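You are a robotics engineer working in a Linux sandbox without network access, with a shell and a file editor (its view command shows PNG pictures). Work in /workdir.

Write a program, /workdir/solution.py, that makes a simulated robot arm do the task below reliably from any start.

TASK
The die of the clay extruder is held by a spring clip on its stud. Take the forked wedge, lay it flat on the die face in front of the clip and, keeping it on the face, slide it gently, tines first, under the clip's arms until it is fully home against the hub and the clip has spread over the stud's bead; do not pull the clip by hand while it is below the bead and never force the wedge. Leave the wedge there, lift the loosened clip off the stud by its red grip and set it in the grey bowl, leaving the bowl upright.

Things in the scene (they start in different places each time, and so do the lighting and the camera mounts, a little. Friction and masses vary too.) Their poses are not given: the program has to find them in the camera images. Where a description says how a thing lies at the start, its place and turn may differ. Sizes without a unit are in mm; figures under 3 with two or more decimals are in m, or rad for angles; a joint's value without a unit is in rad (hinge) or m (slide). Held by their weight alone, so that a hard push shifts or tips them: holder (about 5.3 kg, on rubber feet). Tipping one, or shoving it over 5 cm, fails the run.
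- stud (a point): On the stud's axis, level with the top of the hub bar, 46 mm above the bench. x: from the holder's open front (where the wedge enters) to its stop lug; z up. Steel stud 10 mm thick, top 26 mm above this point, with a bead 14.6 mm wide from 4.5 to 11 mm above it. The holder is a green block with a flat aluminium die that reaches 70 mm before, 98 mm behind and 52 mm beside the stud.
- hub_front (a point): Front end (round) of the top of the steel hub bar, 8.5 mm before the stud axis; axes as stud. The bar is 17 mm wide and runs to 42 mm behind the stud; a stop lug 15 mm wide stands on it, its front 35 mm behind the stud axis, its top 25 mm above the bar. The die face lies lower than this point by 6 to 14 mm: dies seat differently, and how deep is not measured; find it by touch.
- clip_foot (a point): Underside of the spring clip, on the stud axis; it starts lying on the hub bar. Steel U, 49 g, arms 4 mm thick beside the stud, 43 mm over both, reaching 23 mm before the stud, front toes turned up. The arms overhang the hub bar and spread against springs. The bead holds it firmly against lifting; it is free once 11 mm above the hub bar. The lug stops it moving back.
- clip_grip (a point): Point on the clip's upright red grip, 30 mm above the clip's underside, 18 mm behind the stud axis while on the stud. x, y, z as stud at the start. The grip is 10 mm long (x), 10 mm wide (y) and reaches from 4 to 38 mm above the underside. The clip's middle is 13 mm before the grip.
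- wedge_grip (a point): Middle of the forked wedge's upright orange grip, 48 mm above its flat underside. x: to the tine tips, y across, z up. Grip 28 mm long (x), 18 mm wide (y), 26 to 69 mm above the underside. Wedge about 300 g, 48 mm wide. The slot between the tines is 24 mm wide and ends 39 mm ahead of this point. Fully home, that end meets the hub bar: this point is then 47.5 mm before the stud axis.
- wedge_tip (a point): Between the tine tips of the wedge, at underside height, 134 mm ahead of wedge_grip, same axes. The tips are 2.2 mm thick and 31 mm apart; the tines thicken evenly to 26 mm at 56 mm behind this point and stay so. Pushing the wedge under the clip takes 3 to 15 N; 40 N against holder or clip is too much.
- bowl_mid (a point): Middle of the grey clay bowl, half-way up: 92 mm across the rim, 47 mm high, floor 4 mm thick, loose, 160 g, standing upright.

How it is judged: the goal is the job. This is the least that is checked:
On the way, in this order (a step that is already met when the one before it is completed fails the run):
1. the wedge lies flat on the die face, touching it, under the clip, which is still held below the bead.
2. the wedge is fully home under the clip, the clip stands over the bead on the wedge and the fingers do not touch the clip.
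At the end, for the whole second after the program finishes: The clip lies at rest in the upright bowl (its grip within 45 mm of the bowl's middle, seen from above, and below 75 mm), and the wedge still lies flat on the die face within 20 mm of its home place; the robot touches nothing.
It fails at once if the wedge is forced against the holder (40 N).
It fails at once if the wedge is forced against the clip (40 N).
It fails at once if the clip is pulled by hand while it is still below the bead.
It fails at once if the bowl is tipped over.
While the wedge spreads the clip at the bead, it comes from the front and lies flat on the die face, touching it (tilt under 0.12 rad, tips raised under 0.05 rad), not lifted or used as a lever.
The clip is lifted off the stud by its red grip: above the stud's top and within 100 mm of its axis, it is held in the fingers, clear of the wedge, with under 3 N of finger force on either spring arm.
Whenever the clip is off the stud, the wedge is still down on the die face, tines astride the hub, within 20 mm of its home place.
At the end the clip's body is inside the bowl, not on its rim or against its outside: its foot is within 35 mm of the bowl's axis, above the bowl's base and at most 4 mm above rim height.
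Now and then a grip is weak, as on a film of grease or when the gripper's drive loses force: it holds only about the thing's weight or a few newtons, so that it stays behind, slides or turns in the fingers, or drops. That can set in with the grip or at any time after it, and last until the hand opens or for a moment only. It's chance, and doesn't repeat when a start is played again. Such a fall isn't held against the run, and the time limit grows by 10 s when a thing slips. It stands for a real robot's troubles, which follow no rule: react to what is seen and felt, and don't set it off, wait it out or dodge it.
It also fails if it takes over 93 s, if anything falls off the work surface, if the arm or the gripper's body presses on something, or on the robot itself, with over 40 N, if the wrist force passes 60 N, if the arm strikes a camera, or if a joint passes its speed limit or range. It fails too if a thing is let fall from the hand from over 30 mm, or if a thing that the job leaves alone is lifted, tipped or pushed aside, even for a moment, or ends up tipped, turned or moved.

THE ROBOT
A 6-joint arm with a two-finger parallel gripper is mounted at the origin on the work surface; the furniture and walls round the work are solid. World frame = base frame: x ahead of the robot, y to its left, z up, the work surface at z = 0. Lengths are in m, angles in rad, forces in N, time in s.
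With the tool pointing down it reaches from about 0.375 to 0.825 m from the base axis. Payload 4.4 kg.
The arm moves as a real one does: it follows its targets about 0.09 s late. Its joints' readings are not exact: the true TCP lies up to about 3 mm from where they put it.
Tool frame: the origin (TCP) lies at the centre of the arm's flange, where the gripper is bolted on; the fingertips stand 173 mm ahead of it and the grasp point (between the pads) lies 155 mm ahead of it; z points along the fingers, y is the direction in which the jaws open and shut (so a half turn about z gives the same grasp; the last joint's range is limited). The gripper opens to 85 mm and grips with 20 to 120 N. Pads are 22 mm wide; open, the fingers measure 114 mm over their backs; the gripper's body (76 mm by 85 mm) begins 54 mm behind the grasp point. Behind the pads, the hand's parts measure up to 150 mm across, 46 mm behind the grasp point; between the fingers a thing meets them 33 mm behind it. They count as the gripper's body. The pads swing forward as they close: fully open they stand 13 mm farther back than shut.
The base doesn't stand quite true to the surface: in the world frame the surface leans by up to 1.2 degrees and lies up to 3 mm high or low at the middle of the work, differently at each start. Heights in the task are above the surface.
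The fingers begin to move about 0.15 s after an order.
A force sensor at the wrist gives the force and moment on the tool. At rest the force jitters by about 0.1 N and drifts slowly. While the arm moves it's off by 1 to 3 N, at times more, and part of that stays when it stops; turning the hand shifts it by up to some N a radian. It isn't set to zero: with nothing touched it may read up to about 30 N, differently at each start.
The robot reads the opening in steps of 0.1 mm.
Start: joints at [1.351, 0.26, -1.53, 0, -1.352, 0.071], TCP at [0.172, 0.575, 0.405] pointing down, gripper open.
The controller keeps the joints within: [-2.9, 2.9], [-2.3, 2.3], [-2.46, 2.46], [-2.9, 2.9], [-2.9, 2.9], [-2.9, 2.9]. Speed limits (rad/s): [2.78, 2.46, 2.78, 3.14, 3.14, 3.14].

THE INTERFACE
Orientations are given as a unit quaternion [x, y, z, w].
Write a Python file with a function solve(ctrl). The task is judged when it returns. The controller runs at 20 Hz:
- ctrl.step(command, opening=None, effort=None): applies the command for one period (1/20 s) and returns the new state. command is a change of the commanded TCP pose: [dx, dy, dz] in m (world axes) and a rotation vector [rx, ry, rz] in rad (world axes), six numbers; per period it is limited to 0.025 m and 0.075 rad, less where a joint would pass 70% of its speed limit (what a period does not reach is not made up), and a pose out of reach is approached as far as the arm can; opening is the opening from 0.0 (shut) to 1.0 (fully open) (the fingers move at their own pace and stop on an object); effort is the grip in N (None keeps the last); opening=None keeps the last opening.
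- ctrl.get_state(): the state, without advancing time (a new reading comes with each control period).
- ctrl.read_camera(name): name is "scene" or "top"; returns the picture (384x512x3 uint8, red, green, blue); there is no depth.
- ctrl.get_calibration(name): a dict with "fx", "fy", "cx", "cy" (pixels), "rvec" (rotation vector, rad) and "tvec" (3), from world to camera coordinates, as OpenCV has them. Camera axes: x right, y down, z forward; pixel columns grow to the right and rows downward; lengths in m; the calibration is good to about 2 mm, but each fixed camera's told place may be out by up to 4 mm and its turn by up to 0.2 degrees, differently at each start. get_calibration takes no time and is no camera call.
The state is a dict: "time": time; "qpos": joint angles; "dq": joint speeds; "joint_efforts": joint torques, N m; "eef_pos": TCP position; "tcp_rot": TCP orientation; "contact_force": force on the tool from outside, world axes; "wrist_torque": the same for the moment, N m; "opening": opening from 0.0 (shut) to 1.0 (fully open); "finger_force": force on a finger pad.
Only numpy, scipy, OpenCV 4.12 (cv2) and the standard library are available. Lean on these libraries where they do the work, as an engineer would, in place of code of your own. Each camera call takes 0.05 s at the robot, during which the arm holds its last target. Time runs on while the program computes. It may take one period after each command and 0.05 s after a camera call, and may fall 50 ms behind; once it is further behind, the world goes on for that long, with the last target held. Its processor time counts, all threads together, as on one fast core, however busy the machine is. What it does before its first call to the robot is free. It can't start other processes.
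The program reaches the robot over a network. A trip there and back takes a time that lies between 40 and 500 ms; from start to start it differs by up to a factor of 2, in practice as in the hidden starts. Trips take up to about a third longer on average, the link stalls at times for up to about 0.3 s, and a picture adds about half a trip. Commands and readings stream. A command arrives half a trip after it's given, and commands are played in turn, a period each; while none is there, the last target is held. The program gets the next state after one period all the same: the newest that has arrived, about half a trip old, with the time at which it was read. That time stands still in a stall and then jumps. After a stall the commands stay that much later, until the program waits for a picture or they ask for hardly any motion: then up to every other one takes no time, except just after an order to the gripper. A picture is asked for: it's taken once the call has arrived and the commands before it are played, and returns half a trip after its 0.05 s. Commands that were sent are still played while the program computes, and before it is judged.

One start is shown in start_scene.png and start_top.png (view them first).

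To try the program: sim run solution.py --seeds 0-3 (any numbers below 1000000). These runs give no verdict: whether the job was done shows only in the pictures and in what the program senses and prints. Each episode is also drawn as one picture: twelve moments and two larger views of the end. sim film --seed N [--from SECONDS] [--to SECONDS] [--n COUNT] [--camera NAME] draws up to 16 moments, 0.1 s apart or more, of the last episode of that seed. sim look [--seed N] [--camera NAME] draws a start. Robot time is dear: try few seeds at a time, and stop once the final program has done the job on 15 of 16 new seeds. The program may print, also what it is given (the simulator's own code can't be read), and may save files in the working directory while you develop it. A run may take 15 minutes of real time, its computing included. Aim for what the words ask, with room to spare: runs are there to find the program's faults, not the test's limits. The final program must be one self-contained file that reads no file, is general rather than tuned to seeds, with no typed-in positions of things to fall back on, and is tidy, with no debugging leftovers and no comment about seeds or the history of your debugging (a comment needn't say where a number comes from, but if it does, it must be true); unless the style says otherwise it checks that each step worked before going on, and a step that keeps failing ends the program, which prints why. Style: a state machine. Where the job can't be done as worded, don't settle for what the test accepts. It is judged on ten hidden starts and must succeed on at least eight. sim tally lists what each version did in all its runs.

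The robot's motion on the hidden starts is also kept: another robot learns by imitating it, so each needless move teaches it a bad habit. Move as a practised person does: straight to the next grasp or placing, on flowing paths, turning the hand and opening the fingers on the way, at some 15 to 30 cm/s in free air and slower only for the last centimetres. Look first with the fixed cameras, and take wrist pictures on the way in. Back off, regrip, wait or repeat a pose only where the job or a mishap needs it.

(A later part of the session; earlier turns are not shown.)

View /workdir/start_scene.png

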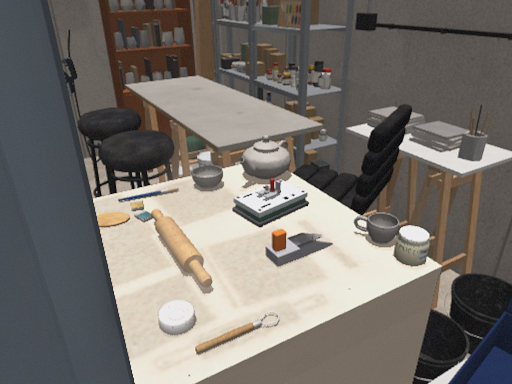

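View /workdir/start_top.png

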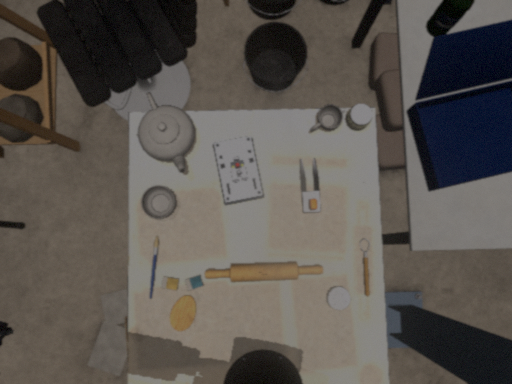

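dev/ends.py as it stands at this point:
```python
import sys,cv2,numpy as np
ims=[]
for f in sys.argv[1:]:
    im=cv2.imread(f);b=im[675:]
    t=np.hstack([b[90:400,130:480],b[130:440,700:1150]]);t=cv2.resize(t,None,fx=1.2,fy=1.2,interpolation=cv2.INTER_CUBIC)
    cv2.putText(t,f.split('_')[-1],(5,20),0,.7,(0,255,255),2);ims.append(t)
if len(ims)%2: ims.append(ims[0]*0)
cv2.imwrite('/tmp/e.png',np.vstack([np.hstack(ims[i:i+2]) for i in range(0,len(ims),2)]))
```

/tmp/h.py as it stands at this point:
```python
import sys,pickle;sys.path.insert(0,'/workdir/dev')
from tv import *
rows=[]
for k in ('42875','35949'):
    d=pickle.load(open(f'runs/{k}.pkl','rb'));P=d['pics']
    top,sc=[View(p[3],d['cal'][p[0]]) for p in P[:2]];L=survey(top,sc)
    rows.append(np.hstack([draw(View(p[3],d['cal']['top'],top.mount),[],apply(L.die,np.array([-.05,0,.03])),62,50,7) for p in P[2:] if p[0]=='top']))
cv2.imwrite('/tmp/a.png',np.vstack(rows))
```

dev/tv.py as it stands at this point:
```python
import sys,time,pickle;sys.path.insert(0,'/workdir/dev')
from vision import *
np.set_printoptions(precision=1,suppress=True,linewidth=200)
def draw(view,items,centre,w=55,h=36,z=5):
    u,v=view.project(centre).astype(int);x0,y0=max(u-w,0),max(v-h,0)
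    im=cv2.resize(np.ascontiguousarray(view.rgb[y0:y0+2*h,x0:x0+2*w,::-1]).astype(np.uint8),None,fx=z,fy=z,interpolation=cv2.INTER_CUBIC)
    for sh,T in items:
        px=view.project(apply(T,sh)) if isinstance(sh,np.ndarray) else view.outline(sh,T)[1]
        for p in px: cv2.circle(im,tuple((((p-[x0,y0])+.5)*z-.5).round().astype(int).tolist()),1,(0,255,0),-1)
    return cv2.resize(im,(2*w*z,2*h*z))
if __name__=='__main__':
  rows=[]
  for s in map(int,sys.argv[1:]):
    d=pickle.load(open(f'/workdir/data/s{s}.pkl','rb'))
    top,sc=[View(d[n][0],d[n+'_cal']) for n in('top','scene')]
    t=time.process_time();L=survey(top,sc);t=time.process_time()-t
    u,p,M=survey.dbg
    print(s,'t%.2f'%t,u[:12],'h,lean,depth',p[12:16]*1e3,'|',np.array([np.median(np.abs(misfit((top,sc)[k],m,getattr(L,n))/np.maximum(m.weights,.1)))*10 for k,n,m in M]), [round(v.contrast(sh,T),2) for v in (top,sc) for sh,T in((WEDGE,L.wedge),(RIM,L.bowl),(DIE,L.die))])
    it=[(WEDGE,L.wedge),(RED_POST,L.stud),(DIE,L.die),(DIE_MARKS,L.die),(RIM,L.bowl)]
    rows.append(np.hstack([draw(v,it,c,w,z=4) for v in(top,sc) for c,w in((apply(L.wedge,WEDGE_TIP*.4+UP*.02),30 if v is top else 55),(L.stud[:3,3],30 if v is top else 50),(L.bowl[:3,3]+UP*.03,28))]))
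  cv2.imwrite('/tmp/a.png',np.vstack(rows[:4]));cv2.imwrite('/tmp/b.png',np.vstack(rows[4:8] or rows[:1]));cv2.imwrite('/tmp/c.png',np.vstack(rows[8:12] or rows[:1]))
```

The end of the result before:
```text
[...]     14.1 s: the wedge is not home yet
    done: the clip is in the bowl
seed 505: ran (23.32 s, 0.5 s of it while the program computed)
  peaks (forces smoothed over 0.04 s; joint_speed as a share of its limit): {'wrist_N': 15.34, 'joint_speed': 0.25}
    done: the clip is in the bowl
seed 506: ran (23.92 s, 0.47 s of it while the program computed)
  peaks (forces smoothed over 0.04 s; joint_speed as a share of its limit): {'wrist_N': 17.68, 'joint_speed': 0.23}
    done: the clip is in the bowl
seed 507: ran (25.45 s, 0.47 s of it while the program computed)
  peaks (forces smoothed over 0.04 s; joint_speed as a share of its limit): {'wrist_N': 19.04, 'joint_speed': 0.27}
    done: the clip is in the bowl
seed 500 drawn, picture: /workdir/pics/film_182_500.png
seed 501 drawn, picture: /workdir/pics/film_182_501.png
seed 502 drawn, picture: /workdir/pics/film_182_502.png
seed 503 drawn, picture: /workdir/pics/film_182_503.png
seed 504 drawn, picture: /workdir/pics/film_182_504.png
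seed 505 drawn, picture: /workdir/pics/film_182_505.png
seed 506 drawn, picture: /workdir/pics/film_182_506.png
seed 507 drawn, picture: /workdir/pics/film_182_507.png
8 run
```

```bash
cd /workdir && python3 dev/ends.py pics/film_182_50[0-7].png; sim film --seed 504 --from 9.5 --to 21 --n 16; sim run solution.py --seeds 508-515 2>&1 | grep -v "printed"
```

View /tmp/e.png

```text
picture: /workdir/pics/part_11_504.png
seed 508: ran (25.45 s, 0.54 s of it while the program computed)
  peaks (forces smoothed over 0.04 s; joint_speed as a share of its limit): {'wrist_N': 17.32, 'joint_speed': 0.27}
    done: the clip is in the bowl
seed 509: ran (37.88 s, 0.6 s of it while the program computed)
  peaks (forces smoothed over 0.04 s; joint_speed as a share of its limit): {'wrist_N': 11.34, 'joint_speed': 0.28}
    10.3 s: the wedge did not meet the die face firmly
    done: the clip is in the bowl
seed 510: ran (26.52 s, 0.57 s of it while the program computed)
  peaks (forces smoothed over 0.04 s; joint_speed as a share of its limit): {'wrist_N': 14.35, 'joint_speed': 0.27}
    done: the clip is in the bowl
seed 511: ran (23.68 s, 0.51 s of it while the program computed)
  peaks (forces smoothed over 0.04 s; joint_speed as a share of its limit): {'wrist_N': 11.94, 'joint_speed': 0.41}
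    done: the clip is in the bowl
seed 512: ran (25.02 s, 0.53 s of it while the program computed)
  peaks (forces smoothed over 0.04 s; joint_speed as a share of its limit): {'wrist_N': 16.62, 'joint_speed': 0.27}
    done: the clip is in the bowl
seed 513: ran (24.74 s, 0.47 s of it while the program computed)
  peaks (forces smoothed over 0.04 s; joint_speed as a share of its limit): {'wrist_N': 12.6, 'joint_speed': 0.36}
    done: the clip is in the bowl
seed 514: ran (24.33 s, 0.52 s of it while the program computed)
  peaks (forces smoothed over 0.04 s; joint_speed as a share of its limit): {'wrist_N': 17.24, 'joint_speed': 0.28}
    done: the clip is in the bowl
seed 515: ran (24.12 s, 0.49 s of it while the program computed)
  peaks (forces smoothed over 0.04 s; joint_speed as a share of its limit): {'wrist_N': 14.15, 'joint_speed': 0.28}
    done: the clip is in the bowl
seed 508 drawn, picture: /workdir/pics/film_190_508.png
seed 509 drawn, picture: /workdir/pics/film_190_509.png
seed 510 drawn, picture: /workdir/pics/film_190_510.png
seed 511 drawn, picture: /workdir/pics/film_190_511.png
seed 512 drawn, picture: /workdir/pics/film_190_512.png
seed 513 drawn, picture: /workdir/pics/film_190_513.png
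seed 514 drawn, picture: /workdir/pics/film_190_514.png
seed 515 drawn, picture: /workdir/pics/film_190_515.png
8 run
```

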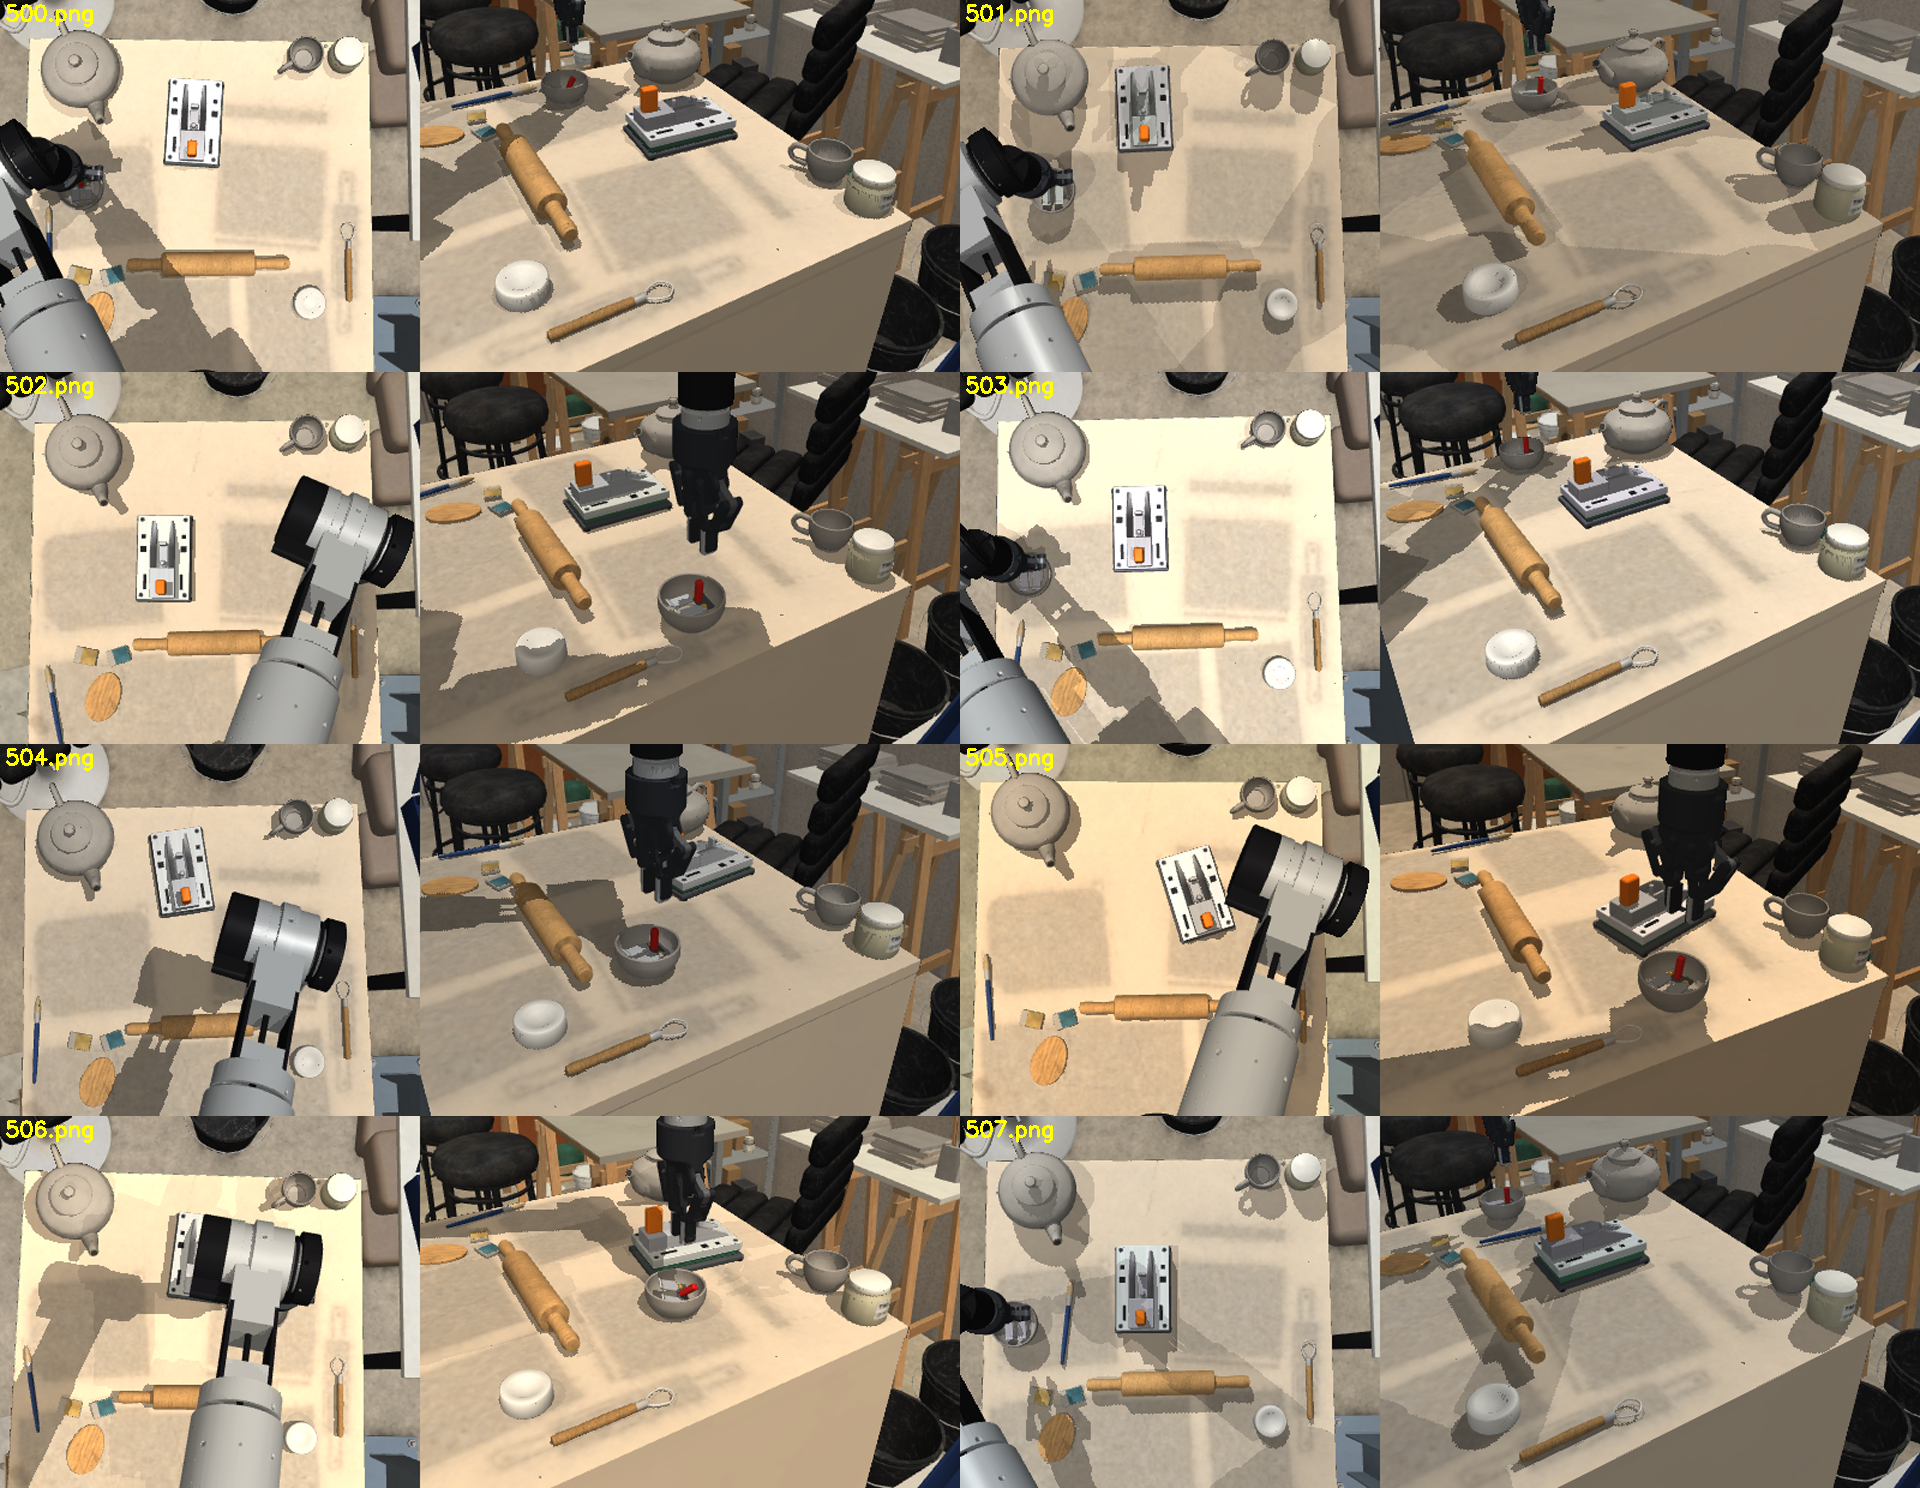

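```bash
cd /workdir && python3 dev/ends.py pics/film_190_5*.png; sim film --seed 506 --from 20.9 --to 24.9 --n 16; sim film --seed 509 --from 7 --to 22 --n 16; python3 - <<'E'
import cv2,glob,numpy as np
rows=[]
for f in sorted(glob.glob('pics/film_182_5*.png')+glob.glob('pics/film_190_5*.png')):
    im=cv2.imread(f);a=im[60:225,30:270];b=im[450+60:675,930:1170]
    t=np.hstack([a,b]).copy();cv2.putText(t,f[-7:-4],(5,15),0,.5,(0,255,255));rows.append(t)
cv2.imwrite('/tmp/a.png',np.vstack([np.hstack(rows[i:i+4]) for i in range(0,16,4)]))
p=sorted(glob.glob('pics/part_*_506.png'))[-1];im=cv2.imread(p)
T=[cv2.resize(im[r*225+105:r*225+175,c*300+110:c*300+210],None,fx=4,fy=4,interpolation=cv2.INTER_CUBIC) for r in range(4) for c in range(4)]
cv2.imwrite('/tmp/b.png',np.vstack([np.hstack(T[i:i+4]) for i in range(0,16,4)]))
E
ls pics/part_*_509.png
```

View /tmp/e.png

View /tmp/a.png

View /tmp/b.png

View /workdir/pics/part_11_504.png

```text
picture: /workdir/pics/part_12_506.png
picture: /workdir/pics/part_13_509.png
pics/part_13_509.png
```

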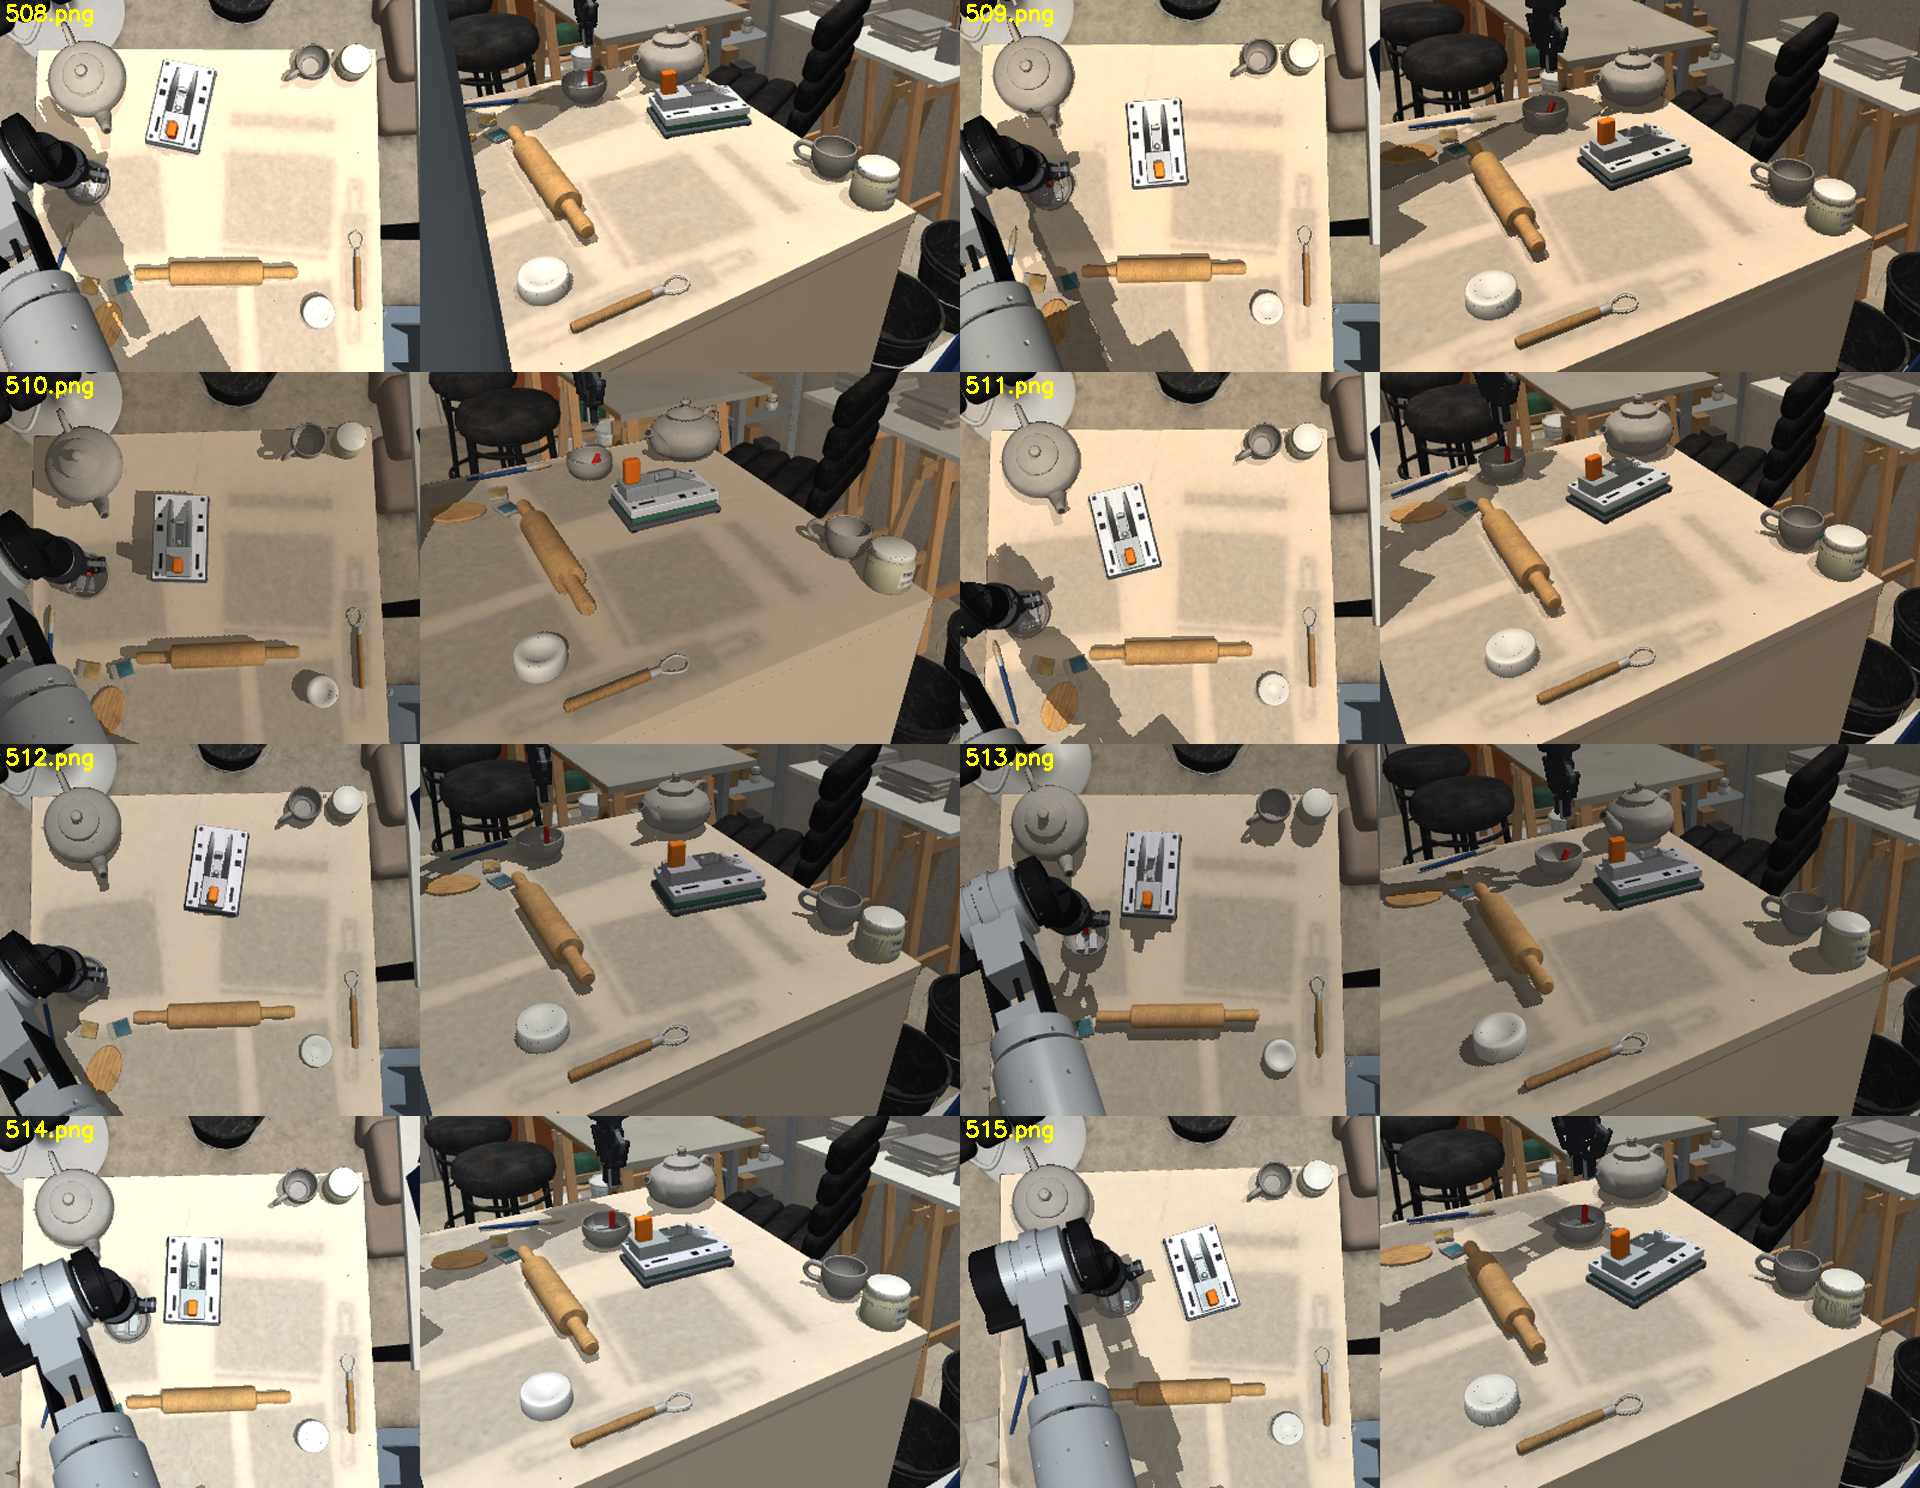

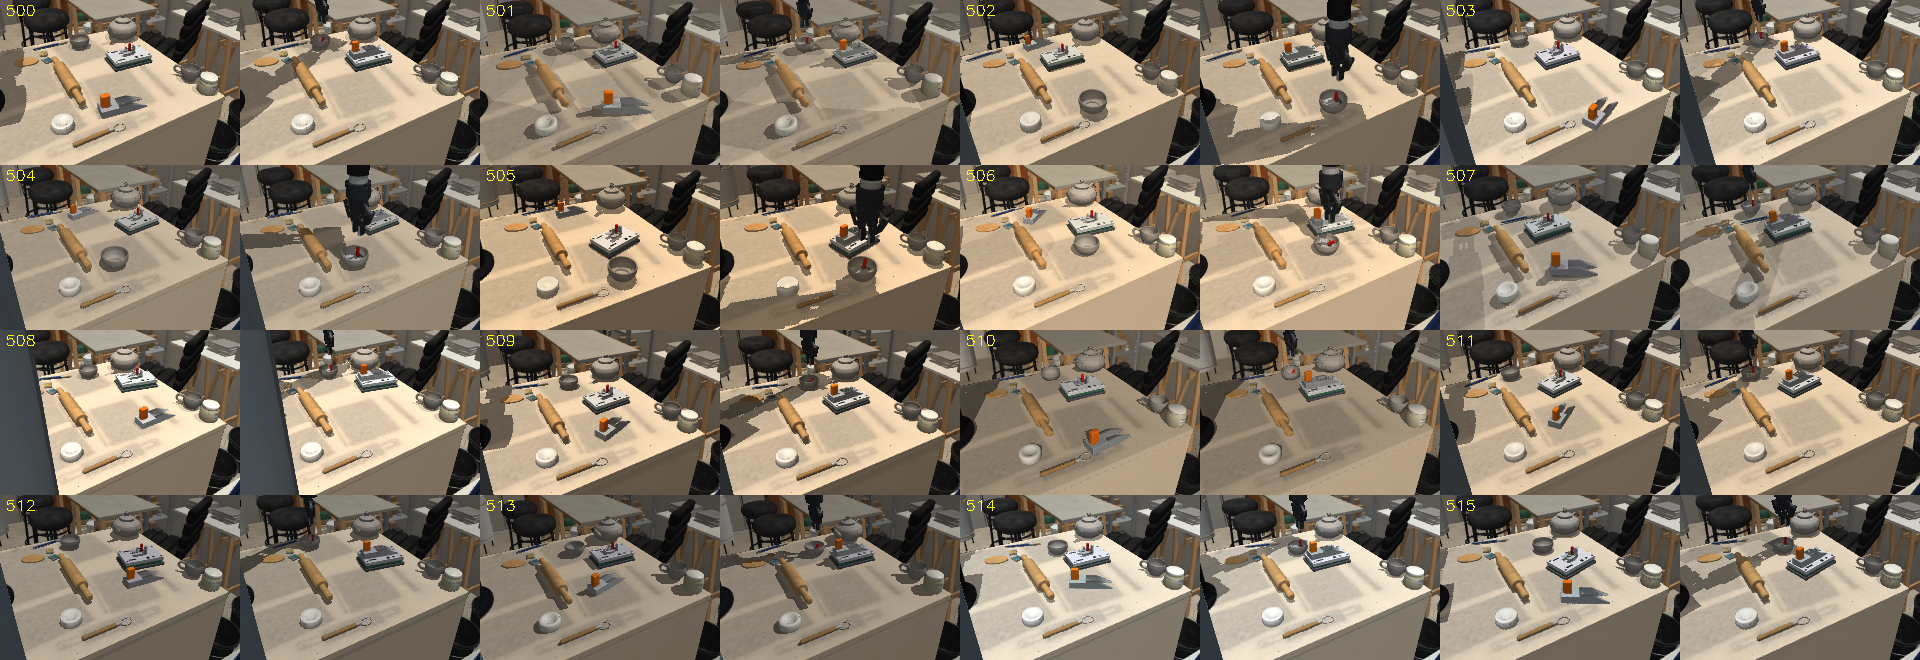

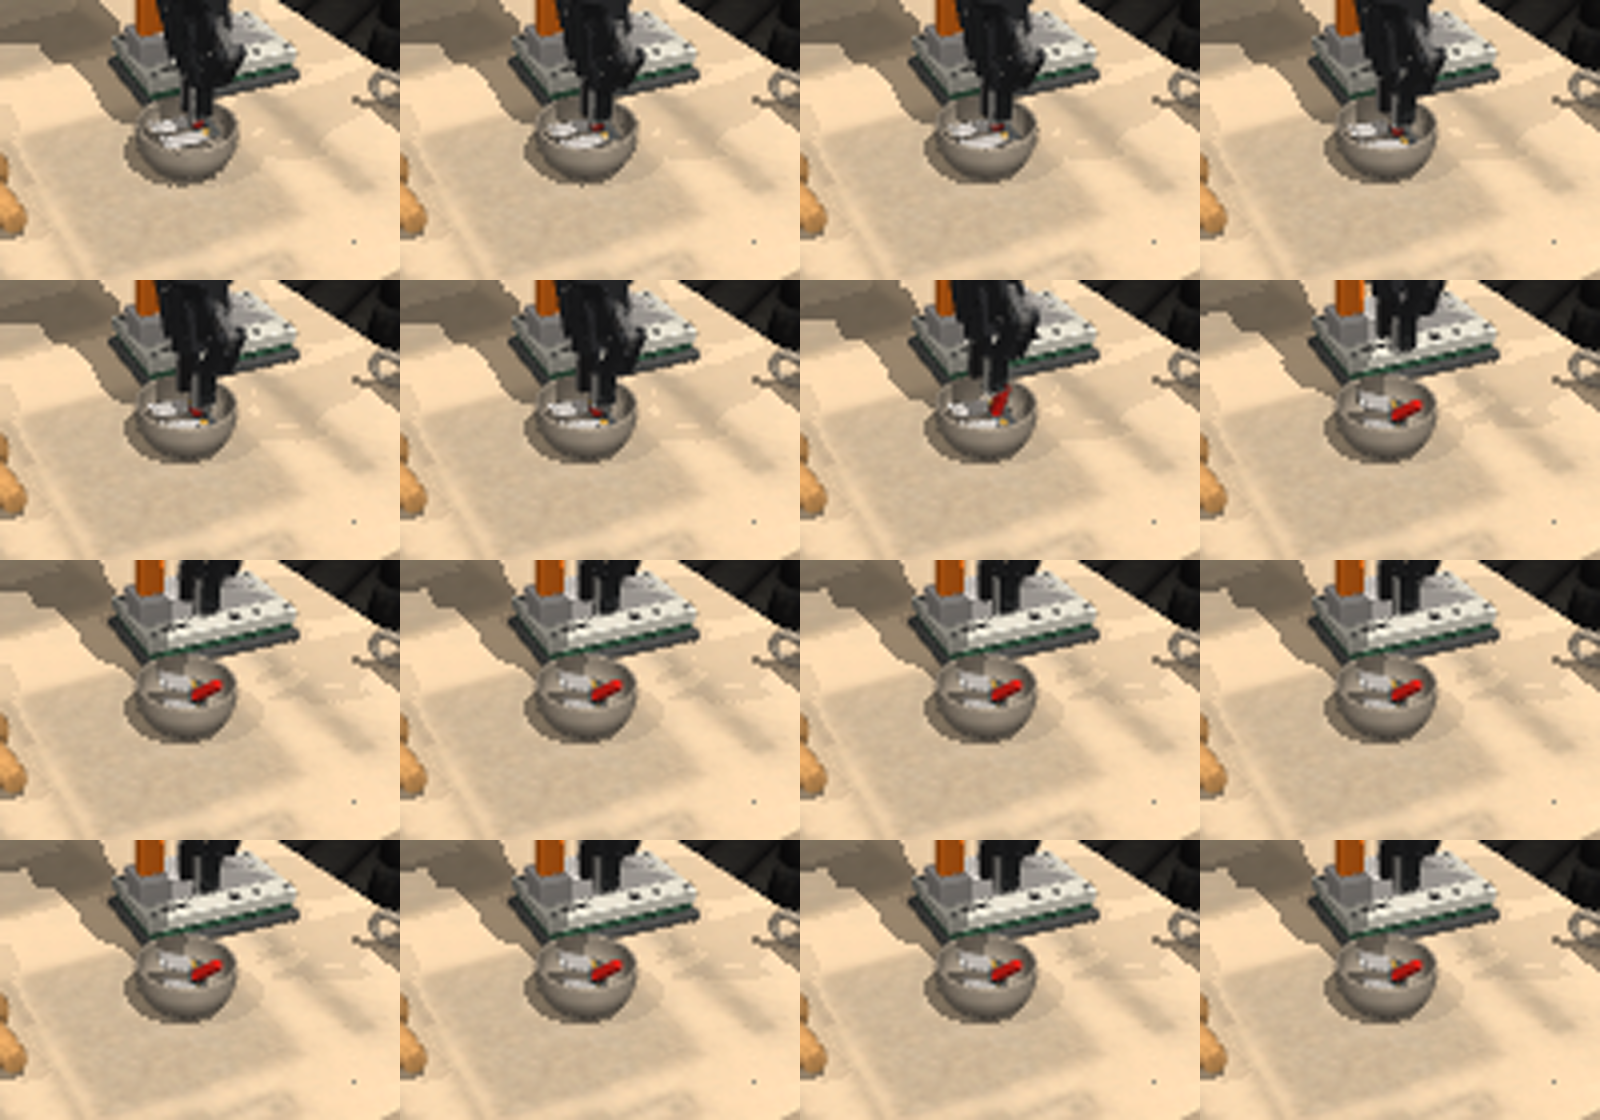

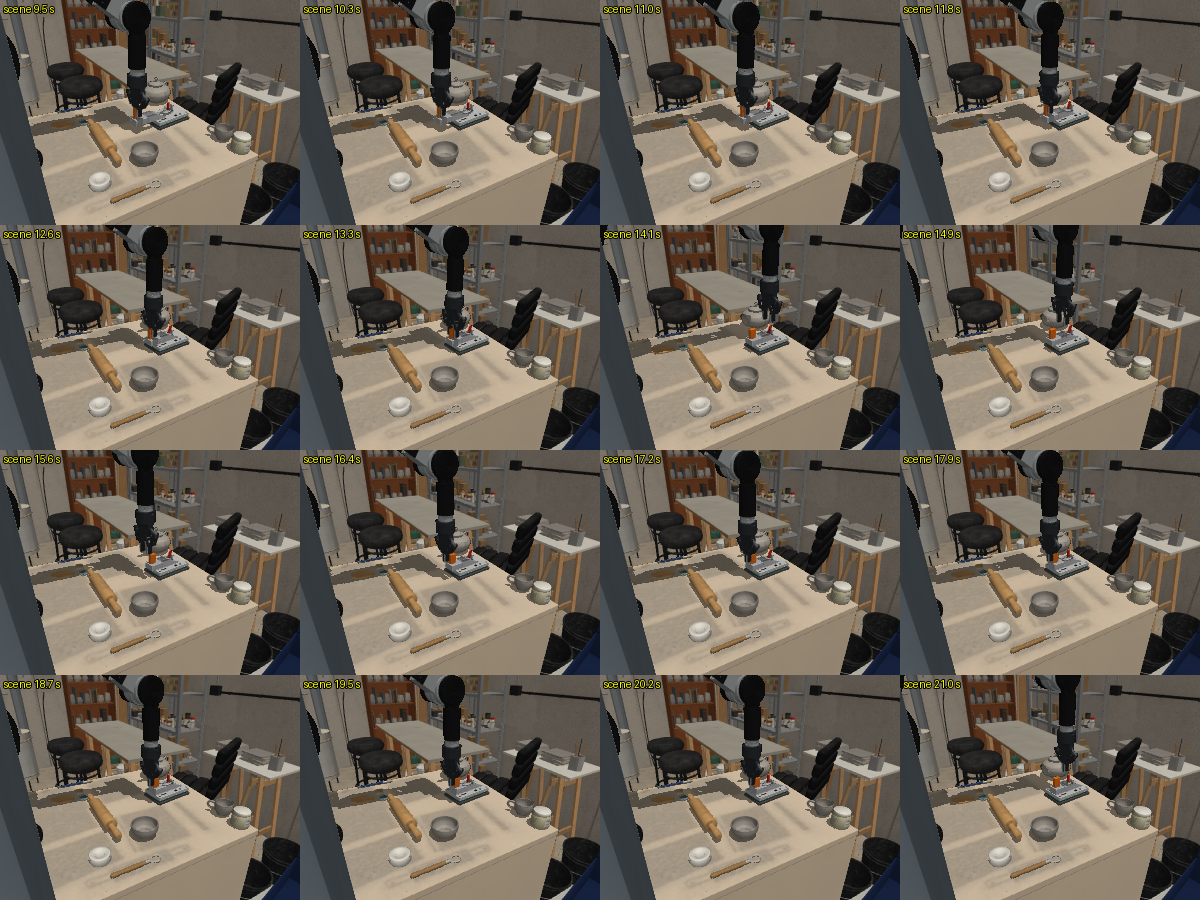

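View /workdir/pics/part_13_509.png

```bash
cd /workdir && md5sum solution.py; grep -n "open(\|import \|print(" solution.py | grep -v "arm.open\|def open"; sim tally | tail -32
```

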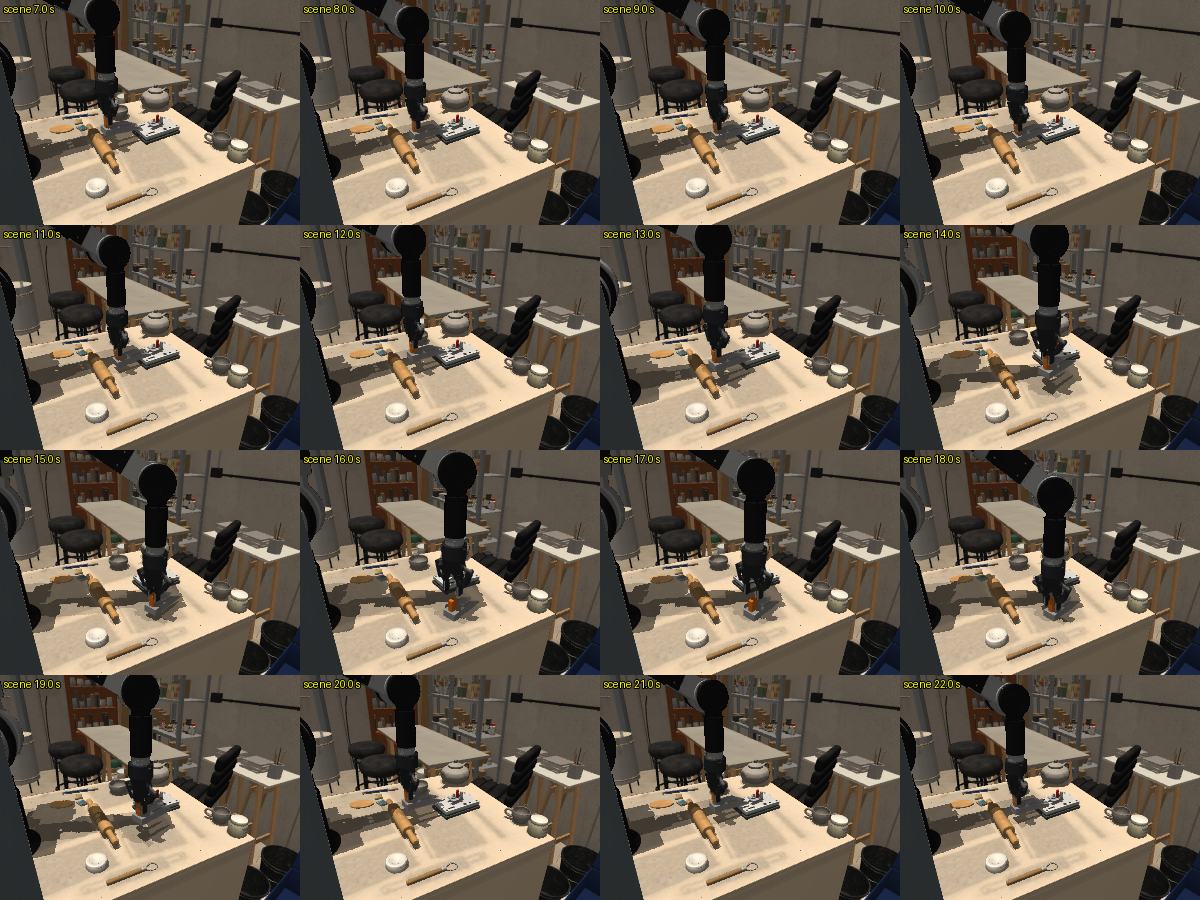

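```text
931f2fac5104ba01a2bca2dad02ee481  solution.py
6:from collections import Counter, deque, namedtuple
7:from itertools import product
9:import cv2
10:import numpy as np
11:from scipy.optimize import least_squares
12:from scipy.spatial import ConvexHull
13:from scipy.spatial.transform import Rotation
792:        print(f"{self.arm.state['time']:.1f} s: {what}")
1319:        print("done: the clip is in the bowl")
1321:        print(f"stopped: {failure}")
versions 1-12: 56 runs
version 13, t.py: 2 runs, on seeds 11,101; peak wrist force 70 N, highest fall 1 mm, largest shift of a thing to be left alone 0 mm
version 14, t.py: 3 runs, on seeds 100-101,104; peak wrist force 18 N, highest fall 2 mm, largest shift of a thing to be left alone 0 mm
version 15, solution.py: 11 runs, on seeds 200-210; peak wrist force 38 N, highest fall 8 mm, largest shift of a thing to be left alone 0 mm
version 16, t.py: 3 runs, on seeds 207-209; peak wrist force 26 N, highest fall 4 mm, largest shift of a thing to be left alone 0 mm
version 17, t.py: 2 runs, on seeds 205,208; peak wrist force 21 N, highest fall 1 mm, largest shift of a thing to be left alone 0 mm
version 18, t.py: 2 runs, on seeds 207,209; peak wrist force 21 N, highest fall 1 mm, largest shift of a thing to be left alone 0 mm
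version 19, solution.py: 6 runs, on seeds 300-305; peak wrist force 18 N, highest fall 1 mm, largest shift of a thing to be left alone 0 mm
version 20, cap.py: 1 runs, on seeds 300; peak wrist force 0 N, highest fall 0 mm, largest shift of a thing to be left alone 0 mm
version 21, cap.py: 80 runs, on seeds 400-479; peak wrist force 0 N, highest fall 0 mm, largest shift of a thing to be left alone 0 mm
version 22, t.py: 5 runs, on seeds 461,469,475-476,479; peak wrist force 21 N, highest fall 7 mm, largest shift of a thing to be left alone 0 mm
version 23, t.py: 3 runs, on seeds 459,467,469; peak wrist force 20 N, highest fall 1 mm, largest shift of a thing to be left alone 0 mm
version 24, solution.py as it stands: 16 runs, on seeds 500-515; peak wrist force 20 N, highest fall 8 mm, largest shift of a thing to be left alone 0 mm
```

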